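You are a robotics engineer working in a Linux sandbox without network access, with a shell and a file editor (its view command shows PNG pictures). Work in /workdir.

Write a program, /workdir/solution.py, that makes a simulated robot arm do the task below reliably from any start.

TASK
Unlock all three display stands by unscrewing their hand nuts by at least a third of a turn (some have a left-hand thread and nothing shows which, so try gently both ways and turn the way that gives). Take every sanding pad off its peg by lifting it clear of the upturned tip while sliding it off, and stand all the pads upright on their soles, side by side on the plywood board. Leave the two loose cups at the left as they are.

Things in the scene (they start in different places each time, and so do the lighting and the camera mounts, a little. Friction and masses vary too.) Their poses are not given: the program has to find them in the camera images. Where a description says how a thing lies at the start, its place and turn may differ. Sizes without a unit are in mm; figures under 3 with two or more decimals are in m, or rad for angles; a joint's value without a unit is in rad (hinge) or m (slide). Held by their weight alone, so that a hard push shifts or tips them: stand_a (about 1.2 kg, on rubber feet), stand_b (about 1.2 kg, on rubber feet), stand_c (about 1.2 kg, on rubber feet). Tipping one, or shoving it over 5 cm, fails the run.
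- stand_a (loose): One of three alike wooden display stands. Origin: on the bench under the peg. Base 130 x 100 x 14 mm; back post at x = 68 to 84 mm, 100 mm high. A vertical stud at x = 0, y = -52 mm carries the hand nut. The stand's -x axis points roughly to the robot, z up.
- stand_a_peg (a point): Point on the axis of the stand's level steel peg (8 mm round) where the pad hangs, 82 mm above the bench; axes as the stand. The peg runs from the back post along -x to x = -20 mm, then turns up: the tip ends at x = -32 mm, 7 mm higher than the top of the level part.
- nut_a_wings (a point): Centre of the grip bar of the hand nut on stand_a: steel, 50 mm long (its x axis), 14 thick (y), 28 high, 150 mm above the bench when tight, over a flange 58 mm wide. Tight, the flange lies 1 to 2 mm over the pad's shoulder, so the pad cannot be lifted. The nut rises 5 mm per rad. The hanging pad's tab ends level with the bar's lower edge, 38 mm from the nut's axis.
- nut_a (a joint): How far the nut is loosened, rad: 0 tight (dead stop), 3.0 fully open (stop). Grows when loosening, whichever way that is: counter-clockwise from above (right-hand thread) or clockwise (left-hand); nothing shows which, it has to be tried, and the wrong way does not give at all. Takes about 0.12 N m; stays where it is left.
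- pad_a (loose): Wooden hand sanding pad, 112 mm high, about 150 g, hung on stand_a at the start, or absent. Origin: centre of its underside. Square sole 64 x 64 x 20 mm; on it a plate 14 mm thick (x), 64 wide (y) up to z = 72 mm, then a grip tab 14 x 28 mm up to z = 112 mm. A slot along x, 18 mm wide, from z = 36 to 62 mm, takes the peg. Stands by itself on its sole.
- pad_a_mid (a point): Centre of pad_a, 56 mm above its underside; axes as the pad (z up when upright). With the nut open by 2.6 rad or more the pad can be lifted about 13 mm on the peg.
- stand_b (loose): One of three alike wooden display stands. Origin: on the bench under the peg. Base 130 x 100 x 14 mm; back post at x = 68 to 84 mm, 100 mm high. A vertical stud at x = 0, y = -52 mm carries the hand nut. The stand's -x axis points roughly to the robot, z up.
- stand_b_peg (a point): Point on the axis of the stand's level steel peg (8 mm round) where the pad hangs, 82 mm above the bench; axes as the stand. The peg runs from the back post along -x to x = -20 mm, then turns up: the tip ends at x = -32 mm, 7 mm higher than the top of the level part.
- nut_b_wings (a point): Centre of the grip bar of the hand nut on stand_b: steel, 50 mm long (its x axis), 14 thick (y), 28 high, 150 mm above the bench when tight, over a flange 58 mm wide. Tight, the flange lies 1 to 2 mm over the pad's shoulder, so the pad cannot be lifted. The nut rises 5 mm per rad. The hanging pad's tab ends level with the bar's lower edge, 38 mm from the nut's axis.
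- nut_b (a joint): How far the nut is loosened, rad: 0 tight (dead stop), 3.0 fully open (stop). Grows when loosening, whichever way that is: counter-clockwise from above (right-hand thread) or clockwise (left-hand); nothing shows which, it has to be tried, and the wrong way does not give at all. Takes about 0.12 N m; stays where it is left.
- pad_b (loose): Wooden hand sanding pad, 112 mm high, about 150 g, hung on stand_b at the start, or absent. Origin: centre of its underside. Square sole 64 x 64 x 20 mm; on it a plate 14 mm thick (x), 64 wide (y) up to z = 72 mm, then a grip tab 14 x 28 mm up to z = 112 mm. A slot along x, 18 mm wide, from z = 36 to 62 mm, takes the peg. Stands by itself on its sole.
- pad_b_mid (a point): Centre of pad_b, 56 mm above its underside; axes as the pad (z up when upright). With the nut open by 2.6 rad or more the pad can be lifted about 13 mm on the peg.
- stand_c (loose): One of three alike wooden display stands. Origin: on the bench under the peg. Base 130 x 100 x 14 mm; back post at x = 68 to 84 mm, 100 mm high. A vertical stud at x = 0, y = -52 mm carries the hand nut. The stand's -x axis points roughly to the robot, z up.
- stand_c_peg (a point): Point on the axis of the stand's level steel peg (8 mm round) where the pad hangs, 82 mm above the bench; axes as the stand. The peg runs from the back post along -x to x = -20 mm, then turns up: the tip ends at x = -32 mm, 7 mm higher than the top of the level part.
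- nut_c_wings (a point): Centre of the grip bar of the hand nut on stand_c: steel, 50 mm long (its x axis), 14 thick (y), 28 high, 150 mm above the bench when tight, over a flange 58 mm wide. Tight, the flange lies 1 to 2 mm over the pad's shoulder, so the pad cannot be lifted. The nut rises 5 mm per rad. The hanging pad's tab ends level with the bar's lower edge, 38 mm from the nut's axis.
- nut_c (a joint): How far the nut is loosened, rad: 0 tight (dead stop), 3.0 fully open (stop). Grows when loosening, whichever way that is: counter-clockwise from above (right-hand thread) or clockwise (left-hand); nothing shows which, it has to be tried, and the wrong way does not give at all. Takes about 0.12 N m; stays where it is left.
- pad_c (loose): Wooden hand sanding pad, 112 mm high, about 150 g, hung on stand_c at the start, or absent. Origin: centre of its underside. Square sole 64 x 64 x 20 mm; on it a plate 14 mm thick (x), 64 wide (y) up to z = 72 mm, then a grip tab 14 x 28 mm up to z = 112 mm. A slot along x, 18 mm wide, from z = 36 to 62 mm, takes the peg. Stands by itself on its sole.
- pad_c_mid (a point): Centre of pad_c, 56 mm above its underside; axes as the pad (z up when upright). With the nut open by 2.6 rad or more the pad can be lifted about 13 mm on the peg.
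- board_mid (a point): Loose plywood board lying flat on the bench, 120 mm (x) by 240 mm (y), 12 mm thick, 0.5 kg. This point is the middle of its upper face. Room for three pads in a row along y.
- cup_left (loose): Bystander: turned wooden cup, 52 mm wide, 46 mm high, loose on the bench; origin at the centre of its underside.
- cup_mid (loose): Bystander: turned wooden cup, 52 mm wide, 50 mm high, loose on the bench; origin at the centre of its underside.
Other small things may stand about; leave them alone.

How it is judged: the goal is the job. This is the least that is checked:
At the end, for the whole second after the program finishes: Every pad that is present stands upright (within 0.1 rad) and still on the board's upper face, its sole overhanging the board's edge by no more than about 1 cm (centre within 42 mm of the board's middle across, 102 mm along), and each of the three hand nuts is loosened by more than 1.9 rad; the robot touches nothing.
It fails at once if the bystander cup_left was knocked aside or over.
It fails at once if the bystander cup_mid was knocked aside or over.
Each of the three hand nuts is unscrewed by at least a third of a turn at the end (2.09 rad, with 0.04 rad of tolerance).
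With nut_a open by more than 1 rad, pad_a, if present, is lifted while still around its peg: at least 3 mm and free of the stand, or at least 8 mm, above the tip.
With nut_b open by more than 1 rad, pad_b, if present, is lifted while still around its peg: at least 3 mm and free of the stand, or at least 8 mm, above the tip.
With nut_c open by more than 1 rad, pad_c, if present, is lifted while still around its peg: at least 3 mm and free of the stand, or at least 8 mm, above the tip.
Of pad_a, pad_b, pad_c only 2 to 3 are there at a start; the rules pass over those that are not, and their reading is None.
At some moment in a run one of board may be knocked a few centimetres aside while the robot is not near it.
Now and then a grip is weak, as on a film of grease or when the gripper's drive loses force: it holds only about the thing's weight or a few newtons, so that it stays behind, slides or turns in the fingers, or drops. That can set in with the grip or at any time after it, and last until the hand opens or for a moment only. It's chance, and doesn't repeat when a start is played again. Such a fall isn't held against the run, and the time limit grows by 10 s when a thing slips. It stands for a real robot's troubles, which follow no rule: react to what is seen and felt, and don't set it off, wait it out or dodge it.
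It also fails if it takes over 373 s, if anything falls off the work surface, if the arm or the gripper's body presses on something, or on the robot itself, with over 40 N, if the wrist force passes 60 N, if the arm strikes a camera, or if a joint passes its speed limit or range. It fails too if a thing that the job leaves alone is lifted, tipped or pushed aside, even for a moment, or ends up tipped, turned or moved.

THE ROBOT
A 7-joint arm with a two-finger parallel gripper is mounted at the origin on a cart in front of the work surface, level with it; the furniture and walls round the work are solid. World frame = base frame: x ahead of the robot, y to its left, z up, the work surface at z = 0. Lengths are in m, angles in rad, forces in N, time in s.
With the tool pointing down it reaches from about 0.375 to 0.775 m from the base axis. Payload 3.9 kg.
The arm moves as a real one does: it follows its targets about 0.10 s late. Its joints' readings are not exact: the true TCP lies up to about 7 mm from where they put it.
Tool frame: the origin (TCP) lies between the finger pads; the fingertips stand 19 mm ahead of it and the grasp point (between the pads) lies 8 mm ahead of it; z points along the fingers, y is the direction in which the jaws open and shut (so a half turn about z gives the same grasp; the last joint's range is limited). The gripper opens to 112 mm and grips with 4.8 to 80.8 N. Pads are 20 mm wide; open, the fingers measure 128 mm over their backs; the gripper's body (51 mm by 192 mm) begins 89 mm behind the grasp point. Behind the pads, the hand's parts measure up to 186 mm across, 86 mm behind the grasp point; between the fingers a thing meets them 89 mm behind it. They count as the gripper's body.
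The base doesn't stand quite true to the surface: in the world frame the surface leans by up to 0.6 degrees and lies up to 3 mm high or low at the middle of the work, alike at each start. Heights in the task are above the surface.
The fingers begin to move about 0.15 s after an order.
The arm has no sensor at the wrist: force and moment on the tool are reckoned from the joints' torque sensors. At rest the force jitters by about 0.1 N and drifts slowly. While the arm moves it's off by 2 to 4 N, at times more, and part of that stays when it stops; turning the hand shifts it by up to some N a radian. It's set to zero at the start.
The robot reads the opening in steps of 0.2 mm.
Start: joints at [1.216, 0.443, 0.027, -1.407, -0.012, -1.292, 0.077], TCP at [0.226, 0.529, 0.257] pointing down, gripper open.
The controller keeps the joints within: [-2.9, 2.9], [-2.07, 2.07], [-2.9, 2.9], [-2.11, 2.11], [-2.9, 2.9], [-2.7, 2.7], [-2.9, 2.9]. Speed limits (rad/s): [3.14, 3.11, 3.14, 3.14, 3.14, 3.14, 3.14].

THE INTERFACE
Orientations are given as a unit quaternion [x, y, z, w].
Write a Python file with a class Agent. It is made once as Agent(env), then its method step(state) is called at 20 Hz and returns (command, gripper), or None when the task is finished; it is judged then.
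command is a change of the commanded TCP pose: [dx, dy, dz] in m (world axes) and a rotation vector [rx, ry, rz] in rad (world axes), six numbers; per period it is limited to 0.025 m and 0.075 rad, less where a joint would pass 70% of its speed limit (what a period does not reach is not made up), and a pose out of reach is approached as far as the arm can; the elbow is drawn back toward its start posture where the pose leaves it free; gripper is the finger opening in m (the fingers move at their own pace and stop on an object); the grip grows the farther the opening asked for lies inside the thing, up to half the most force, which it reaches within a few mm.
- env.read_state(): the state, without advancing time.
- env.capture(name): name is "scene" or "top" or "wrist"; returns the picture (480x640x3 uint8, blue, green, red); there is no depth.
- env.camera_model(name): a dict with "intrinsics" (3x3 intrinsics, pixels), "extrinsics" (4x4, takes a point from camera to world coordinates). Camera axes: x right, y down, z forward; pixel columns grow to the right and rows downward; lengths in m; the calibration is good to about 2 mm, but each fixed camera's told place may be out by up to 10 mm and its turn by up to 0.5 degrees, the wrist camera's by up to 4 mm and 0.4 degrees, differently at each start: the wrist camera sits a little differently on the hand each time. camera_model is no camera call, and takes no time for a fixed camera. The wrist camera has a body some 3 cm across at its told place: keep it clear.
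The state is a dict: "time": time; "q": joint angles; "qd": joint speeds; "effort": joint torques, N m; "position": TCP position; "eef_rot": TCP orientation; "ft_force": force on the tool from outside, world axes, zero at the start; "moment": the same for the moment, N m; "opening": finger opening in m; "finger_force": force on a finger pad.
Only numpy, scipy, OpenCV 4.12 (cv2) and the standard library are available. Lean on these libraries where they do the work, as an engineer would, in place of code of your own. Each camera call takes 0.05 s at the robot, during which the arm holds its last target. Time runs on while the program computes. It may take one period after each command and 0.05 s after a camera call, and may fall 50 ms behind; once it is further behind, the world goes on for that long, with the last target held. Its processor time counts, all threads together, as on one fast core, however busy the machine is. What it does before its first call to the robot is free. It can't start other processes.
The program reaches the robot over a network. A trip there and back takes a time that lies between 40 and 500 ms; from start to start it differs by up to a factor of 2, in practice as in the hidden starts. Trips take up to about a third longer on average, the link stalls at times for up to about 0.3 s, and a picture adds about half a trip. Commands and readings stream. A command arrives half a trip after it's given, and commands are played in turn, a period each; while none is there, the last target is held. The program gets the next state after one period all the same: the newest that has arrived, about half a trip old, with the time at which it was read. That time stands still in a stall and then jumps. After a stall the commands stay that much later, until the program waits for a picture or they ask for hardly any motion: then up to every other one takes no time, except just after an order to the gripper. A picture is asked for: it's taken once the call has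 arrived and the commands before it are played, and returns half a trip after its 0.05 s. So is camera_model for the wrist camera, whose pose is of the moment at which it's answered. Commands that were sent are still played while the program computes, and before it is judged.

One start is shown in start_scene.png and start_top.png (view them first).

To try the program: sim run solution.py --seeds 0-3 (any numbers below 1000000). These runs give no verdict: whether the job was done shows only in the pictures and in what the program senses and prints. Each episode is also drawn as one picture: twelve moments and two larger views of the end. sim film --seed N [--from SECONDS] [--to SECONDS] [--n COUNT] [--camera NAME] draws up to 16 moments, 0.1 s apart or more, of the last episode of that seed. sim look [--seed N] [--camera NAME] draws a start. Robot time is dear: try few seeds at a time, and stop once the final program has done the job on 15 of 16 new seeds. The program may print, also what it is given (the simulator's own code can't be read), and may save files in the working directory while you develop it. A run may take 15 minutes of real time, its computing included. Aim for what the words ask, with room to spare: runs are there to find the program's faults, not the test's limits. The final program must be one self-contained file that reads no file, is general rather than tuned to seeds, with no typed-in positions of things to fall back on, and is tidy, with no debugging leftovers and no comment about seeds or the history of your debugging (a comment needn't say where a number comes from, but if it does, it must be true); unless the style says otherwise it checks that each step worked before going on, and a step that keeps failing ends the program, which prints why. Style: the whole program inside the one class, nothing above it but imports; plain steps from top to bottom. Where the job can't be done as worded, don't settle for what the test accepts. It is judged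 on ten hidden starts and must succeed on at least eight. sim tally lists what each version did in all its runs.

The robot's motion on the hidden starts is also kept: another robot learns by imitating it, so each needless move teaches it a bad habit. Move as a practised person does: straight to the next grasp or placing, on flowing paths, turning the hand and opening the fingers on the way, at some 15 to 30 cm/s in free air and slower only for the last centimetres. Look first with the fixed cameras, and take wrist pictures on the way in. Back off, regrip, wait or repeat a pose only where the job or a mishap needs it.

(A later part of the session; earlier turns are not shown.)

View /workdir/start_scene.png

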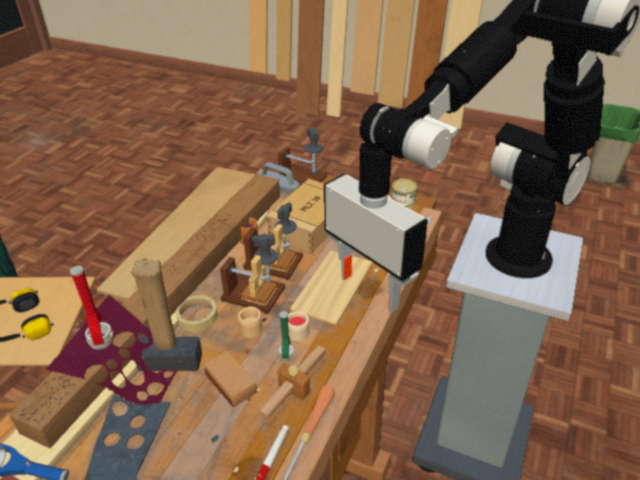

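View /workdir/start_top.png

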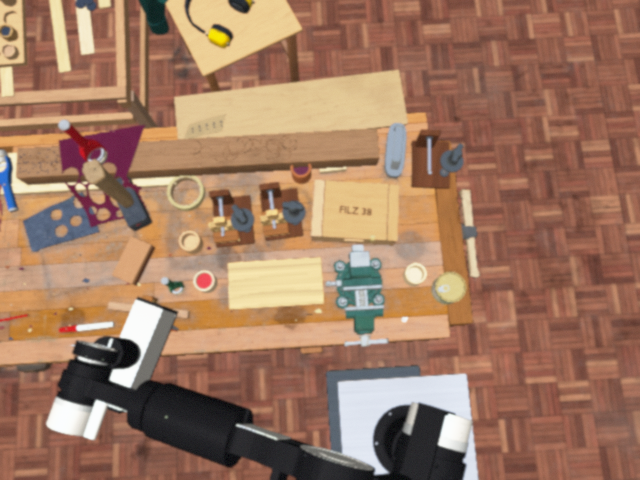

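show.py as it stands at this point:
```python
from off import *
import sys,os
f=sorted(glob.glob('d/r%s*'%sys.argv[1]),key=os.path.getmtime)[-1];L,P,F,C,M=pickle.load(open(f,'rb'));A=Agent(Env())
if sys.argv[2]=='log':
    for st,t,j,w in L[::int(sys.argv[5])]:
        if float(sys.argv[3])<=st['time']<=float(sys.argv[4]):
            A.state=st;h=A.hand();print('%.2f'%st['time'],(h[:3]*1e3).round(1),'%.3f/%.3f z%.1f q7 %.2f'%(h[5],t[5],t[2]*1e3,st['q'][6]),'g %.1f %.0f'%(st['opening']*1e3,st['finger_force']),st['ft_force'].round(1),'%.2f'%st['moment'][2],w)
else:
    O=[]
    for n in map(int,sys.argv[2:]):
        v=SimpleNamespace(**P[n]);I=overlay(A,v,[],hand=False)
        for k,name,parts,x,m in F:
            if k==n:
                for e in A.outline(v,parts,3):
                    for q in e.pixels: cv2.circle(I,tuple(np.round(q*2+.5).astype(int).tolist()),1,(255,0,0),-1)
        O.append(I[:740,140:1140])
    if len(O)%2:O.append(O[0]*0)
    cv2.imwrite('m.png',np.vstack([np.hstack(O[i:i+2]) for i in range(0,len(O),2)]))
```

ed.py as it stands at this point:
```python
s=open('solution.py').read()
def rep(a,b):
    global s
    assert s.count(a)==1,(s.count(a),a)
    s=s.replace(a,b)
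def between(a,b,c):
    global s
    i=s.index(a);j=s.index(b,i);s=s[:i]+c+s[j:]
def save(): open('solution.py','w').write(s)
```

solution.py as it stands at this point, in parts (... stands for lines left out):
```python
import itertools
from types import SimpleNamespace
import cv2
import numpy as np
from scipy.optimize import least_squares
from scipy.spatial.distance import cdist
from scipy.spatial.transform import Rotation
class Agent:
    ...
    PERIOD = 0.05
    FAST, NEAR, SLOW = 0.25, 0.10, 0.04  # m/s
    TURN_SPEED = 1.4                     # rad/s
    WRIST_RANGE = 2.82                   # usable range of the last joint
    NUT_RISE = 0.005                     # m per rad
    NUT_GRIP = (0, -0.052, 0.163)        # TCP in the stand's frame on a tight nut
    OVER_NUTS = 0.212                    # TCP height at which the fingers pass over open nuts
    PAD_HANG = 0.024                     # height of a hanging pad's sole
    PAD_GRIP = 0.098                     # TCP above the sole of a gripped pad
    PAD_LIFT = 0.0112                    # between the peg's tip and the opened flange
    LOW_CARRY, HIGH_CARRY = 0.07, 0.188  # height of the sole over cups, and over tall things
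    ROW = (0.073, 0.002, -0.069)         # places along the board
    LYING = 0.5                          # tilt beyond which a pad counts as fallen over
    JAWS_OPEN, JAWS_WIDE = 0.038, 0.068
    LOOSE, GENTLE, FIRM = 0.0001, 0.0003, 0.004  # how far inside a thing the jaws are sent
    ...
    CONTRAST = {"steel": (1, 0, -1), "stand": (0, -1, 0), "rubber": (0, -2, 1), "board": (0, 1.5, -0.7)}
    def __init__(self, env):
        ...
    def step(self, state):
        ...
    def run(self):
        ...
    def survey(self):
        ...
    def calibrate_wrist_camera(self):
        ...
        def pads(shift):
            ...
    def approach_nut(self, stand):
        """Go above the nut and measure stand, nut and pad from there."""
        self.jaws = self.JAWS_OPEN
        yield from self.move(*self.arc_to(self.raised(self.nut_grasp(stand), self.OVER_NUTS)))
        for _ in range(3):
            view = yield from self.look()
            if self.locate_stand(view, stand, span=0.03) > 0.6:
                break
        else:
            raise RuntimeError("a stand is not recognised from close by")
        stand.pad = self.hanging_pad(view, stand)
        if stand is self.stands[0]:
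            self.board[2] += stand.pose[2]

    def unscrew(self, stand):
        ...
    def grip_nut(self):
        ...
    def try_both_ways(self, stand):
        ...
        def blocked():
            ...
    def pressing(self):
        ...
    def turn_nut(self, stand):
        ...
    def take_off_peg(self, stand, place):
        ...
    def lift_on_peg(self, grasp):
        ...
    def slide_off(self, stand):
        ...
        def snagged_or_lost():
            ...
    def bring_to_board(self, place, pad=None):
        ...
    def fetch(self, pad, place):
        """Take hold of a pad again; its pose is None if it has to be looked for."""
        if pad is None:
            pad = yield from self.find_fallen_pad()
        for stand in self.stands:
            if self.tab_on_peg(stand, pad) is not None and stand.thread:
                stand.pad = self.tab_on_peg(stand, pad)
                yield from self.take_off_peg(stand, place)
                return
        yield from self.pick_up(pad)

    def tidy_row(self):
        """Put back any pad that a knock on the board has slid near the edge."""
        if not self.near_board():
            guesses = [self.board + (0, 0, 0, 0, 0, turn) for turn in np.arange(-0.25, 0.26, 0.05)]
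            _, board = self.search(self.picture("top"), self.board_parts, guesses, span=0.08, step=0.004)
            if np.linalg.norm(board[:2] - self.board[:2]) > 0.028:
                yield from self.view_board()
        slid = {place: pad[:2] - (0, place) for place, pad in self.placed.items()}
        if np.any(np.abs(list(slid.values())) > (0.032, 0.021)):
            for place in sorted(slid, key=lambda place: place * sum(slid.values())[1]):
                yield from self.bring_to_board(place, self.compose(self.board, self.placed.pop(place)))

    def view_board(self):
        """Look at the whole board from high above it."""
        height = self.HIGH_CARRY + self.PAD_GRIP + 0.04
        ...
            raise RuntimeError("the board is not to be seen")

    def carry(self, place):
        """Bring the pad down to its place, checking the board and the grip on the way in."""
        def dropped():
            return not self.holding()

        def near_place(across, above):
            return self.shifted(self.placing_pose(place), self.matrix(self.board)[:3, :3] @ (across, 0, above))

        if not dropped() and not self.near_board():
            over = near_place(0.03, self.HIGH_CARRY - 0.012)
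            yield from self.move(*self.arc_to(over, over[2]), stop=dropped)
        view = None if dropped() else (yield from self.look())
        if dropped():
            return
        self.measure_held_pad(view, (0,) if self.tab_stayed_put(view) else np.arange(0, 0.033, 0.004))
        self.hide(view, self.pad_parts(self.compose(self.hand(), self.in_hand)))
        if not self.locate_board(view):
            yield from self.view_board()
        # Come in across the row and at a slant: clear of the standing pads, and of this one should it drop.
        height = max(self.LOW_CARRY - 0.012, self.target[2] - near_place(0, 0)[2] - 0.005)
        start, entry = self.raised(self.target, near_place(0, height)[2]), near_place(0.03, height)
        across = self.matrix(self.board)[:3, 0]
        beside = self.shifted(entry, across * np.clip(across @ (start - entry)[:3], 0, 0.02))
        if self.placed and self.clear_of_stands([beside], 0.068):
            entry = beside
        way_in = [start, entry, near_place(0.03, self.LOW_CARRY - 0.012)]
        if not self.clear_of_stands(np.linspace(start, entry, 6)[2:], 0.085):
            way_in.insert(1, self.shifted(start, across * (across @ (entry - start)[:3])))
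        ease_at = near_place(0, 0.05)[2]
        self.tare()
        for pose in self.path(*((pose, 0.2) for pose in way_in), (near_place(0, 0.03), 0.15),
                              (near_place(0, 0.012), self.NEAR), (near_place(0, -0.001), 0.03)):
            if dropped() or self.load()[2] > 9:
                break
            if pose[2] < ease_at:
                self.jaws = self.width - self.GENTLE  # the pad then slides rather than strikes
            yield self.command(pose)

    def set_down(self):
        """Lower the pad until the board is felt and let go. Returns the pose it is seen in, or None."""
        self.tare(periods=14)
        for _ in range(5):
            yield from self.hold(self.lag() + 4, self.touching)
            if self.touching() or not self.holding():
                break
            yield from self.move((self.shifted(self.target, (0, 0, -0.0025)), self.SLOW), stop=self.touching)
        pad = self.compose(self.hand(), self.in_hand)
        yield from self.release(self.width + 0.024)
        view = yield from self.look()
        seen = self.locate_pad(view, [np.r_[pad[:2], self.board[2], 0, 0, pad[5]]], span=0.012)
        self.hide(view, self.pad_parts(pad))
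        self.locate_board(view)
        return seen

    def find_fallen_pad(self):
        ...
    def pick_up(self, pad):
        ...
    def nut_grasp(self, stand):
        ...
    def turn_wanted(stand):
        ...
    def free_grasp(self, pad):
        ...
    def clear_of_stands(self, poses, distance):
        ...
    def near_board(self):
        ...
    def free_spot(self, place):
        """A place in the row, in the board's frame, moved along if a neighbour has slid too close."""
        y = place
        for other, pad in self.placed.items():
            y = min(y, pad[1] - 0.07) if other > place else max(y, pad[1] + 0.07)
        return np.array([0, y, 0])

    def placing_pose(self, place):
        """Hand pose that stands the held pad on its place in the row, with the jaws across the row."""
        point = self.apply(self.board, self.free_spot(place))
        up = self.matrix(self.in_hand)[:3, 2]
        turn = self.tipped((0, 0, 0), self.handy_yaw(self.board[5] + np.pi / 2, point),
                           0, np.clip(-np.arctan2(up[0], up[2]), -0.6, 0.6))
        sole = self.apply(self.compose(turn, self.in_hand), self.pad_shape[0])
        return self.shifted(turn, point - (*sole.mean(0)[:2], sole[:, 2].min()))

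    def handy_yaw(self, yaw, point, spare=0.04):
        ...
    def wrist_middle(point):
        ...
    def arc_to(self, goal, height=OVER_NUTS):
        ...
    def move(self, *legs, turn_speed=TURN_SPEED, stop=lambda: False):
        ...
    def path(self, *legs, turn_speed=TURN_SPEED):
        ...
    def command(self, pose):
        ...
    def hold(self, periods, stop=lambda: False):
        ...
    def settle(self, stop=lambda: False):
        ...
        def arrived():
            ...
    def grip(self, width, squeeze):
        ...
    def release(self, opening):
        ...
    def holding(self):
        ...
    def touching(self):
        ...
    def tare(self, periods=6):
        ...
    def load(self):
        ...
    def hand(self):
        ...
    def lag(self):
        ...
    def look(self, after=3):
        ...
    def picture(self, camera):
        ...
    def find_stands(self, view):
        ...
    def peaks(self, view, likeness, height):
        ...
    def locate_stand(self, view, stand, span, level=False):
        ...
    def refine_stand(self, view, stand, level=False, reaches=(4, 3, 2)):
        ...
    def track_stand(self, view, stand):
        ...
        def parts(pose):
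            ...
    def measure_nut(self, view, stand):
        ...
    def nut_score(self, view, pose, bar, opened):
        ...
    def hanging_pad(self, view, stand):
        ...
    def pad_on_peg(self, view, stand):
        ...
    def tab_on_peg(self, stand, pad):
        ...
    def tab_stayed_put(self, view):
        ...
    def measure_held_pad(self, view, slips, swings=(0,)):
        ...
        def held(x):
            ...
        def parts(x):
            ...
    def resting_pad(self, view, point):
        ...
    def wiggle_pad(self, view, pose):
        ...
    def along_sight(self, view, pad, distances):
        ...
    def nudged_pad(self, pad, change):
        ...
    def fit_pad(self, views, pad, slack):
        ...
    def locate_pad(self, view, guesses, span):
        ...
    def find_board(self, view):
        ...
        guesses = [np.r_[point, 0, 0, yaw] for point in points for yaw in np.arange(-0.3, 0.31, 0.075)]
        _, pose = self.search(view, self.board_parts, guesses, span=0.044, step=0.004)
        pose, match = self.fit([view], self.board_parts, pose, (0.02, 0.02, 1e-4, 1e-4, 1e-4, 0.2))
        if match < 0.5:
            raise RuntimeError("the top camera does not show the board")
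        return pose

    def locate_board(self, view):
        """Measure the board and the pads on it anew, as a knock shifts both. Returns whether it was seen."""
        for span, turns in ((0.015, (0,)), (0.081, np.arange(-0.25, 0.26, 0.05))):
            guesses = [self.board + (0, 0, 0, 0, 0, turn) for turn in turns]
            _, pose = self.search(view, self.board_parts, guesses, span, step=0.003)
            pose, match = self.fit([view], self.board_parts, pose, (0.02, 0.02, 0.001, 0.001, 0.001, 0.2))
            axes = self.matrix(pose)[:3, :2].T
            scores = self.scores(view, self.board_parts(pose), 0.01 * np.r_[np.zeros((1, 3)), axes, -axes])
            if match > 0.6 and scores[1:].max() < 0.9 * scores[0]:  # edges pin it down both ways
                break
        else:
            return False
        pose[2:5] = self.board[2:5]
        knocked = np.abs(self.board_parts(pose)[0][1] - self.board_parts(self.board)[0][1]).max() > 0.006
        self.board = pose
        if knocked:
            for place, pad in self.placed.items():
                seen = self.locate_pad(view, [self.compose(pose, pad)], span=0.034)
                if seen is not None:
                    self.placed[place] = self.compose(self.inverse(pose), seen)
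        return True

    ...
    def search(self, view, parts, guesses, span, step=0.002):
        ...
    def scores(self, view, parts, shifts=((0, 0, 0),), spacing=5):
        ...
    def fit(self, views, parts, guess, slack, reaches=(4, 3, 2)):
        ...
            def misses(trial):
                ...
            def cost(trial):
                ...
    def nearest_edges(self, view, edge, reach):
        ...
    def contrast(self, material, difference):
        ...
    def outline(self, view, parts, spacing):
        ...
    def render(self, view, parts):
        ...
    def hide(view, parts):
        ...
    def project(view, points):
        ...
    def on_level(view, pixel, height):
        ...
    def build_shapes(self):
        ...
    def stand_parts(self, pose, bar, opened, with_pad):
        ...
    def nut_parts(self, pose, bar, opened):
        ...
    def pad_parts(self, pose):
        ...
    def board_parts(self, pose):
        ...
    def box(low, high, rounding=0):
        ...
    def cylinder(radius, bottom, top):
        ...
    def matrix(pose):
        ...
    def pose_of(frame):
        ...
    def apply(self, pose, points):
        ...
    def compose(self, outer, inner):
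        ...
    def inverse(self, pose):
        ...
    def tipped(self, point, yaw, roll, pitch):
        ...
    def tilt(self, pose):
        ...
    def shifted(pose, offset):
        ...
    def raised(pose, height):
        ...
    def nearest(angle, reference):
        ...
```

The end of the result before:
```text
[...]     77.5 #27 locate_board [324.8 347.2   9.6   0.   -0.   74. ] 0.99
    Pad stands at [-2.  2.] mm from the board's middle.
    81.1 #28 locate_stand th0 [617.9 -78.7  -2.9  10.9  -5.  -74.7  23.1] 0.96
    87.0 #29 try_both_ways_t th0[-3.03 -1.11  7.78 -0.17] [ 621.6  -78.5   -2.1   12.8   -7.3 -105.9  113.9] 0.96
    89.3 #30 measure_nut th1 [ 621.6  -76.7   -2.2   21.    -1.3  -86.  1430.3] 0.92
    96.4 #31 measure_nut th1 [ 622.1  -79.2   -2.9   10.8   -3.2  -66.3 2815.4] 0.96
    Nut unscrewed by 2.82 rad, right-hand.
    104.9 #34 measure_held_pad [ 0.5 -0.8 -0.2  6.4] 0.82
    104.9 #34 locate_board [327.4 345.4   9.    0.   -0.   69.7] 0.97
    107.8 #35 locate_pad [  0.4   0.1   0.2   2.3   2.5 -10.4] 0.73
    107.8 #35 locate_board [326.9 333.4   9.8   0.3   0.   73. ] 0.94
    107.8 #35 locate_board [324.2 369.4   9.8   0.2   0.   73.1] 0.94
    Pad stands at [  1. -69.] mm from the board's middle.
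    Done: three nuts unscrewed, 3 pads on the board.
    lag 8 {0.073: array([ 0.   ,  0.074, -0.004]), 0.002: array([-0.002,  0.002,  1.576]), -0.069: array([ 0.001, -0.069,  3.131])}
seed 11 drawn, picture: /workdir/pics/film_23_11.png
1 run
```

```bash
cd /workdir; python3 show.py 18387 log 52 54.5 4; python3 - <<'E'
from ed import *
rep("""        self.hide(view, self.pad_parts(pad))
        self.locate_board(view)
""","""        self.hide(view, self.pad_parts(pad))
        if self.fit_board(view, self.board)[1] < 0.5:
            yield from self.view_board()
""")
rep("self.fit([view], self.board_parts, pose, (0.02, 0.02, 0.001, 0.001, 0.001, 0.2))","self.fit_board(view, pose)")
rep("    def locate_board",'''    def fit_board(self, view, pose):
        return self.fit([view], self.board_parts, pose, (0.02, 0.02, 0.001, 0.001, 0.001, 0.2), reaches=(6, 3, 2))

    def locate_board''')
rep("""            yield from self.view_board()
        # Come in across the row and at a slant: clear of the standing pads, and of this one should it drop.
""",'''            yield from self.view_board()
        yield from self.descend(place)

    def descend(self, place):
        """Come in across the row and at a slant: clear of the standing pads, and of this one should it drop."""
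        def near_place(across, above):
            return self.placing_pose(place, across, above)

''')
rep("""        def near_place(across, above):
            return self.shifted(self.placing_pose(place), self.matrix(self.board)[:3, :3] @ (across, 0, above))

""","")
rep("over = near_place(0.03,","over = self.placing_pose(place, 0.03,")
rep("if dropped() or self.load()[2] > 9","if not self.holding() or self.load()[2] > 9")
rep("def placing_pose(self, place):","def placing_pose(self, place, across, above):");rep("self.apply(self.board, self.free_spot(place))","self.apply(self.board, self.free_spot(place) + (across, 0, above))")
rep("Hand pose that stands the held pad on its place in the row, with the jaws across the row.","Hand pose that holds the pad upright at an offset from its place, with the jaws across the row.")
rep('''            if self.tab_on_peg(stand, pad) is not None and stand.thread:
                stand.pad = self.tab_on_peg(stand, pad)
''','''            tab = self.tab_on_peg(stand, pad)
            if tab is not None and stand.thread:
                stand.pad = tab
''')
rep("""        if stand is self.stands[0]:
""","""        if stand is self.stands[0]:  # the first close look also gives the bench's height
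""")
save()
E
python3 show.py 18387 17 18 23 35; time sim run solution.py --seeds 100-103
```

View /workdir/m.png

```text
52.08 [535.7 293.4 120.7] -1.611/-1.611 z121.9 q7 2.14 g 26.4 0 [-0.6  2.1  1.3] 0.00 take_off_peg/lift_on_peg/look/hold
52.62 [535.7 293.5 121.8] -1.611/-1.611 z124.3 q7 2.15 g 13.8 40 [ 0.4  2.3 -2.4] 0.05 take_off_peg/lift_on_peg/move
52.81 [535.9 293.5 122.5] -1.611/-1.611 z131.0 q7 2.15 g 13.8 40 [ 0.5  1.5 -1.8] 0.07 take_off_peg/lift_on_peg/move
53.00 [536.2 293.7 125.5] -1.611/-1.611 z132.6 q7 2.15 g 13.8 40 [ 0.3  2.2 -1.6] 0.05 take_off_peg/lift_on_peg/move
53.20 [535.3 293.1 131.4] -1.611/-1.611 z132.5 q7 2.16 g 13.8 40 [ 1.2  2.9 -0.9] 0.11 take_off_peg/lift_on_peg/move
53.58 [535.8 293.5 132.9] -1.611/-1.611 z128.6 q7 2.16 g 13.8 40 [-1.1  0.8 -1.3] -0.05 take_off_peg/lift_on_peg/move
53.98 [536.2 293.7 133.3] -1.611/-1.611 z124.9 q7 2.16 g 13.8 40 [-1.4  1.9 -1.3] -0.05 take_off_peg/lift_on_peg/move
54.19 [536.4 294.  133.1] -1.611/-1.611 z124.9 q7 2.16 g 13.8 40 [-1.3  1.  -1.4] -0.02 take_off_peg/release/hold
54.40 [537.4 294.5 130.8] -1.611/-1.611 z124.9 q7 2.16 g 13.8 40 [-0.1  2.  -0.9] 0.04 take_off_peg/release/hold
seed 100: ran (71.98 s, 2.97 s of it while the program computed)
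  peaks (forces smoothed over 0.04 s; joint_speed as a share of its limit): {'wrist_N': 30.21, 'joint_speed': 0.43}
  printed:
    Nut unscrewed by 2.86 rad, left-hand.
    Pad stands at [ 0. 73.] mm from the board's middle.
    Nut unscrewed by 2.49 rad, left-hand.
    Nut unscrewed by 2.77 rad, right-hand.
    Pad stands at [-0. -0.] mm from the board's middle.
    Done: three nuts unscrewed, 2 pads on the board.
seed 101: ran (49.06 s, 1.66 s of it while the program computed)
  peaks (forces smoothed over 0.04 s; joint_speed as a share of its limit): {'wrist_N': 13.8, 'joint_speed': 0.44}
  printed:
    Nut unscrewed by 2.83 rad, left-hand.
    The pad did not come along; taking a new hold.
    The pad did not come along; taking a new hold.
    The pad did not come along; taking a new hold.
    The pad did not come along; taking a new hold.
    The pad did not come along; taking a new hold.
    Stopped: a pad does not come off its peg
seed 102: ran (69.38 s, 2.91 s of it while the program computed)
  peaks (forces smoothed over 0.04 s; joint_speed as a share of its limit): {'wrist_N': 31.45, 'joint_speed': 0.5}
  printed:
    Nut unscrewed by 2.83 rad, left-hand.
    Pad stands at [ 1. 73.] mm from the board's middle.
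    Nut unscrewed by 2.84 rad, right-hand.
    Pad stands at [0. 2.] mm from the board's middle.
    Nut unscrewed by 2.43 rad, left-hand.
    Done: three nuts unscrewed, 2 pads on the board.
seed 103: ran (75.38 s, 2.16 s of it while the program computed)
  peaks (forces smoothed over 0.04 s; joint_speed as a share of its limit): {'wrist_N': 25.4, 'joint_speed': 0.42}
  printed:
    Nut unscrewed by 2.84 rad, left-hand.
    Pad stands at [ 1. 73.] mm from the board's middle.
    Nut unscrewed by 2.50 rad, right-hand.
    Nut unscrewed by 2.81 rad, left-hand.
    Pad stands at [ 0. -3.] mm from the board's middle.
    Done: three nuts unscrewed, 2 pads on the board.
seed 100 drawn, picture: /workdir/pics/film_27_100.png
seed 101 drawn, picture: /workdir/pics/film_27_101.png
seed 102 drawn, picture: /workdir/pics/film_27_102.png
seed 103 drawn, picture: /workdir/pics/film_27_103.png
4 run

real	2m28.072s
user	0m0.066s
sys	0m0.016s
```

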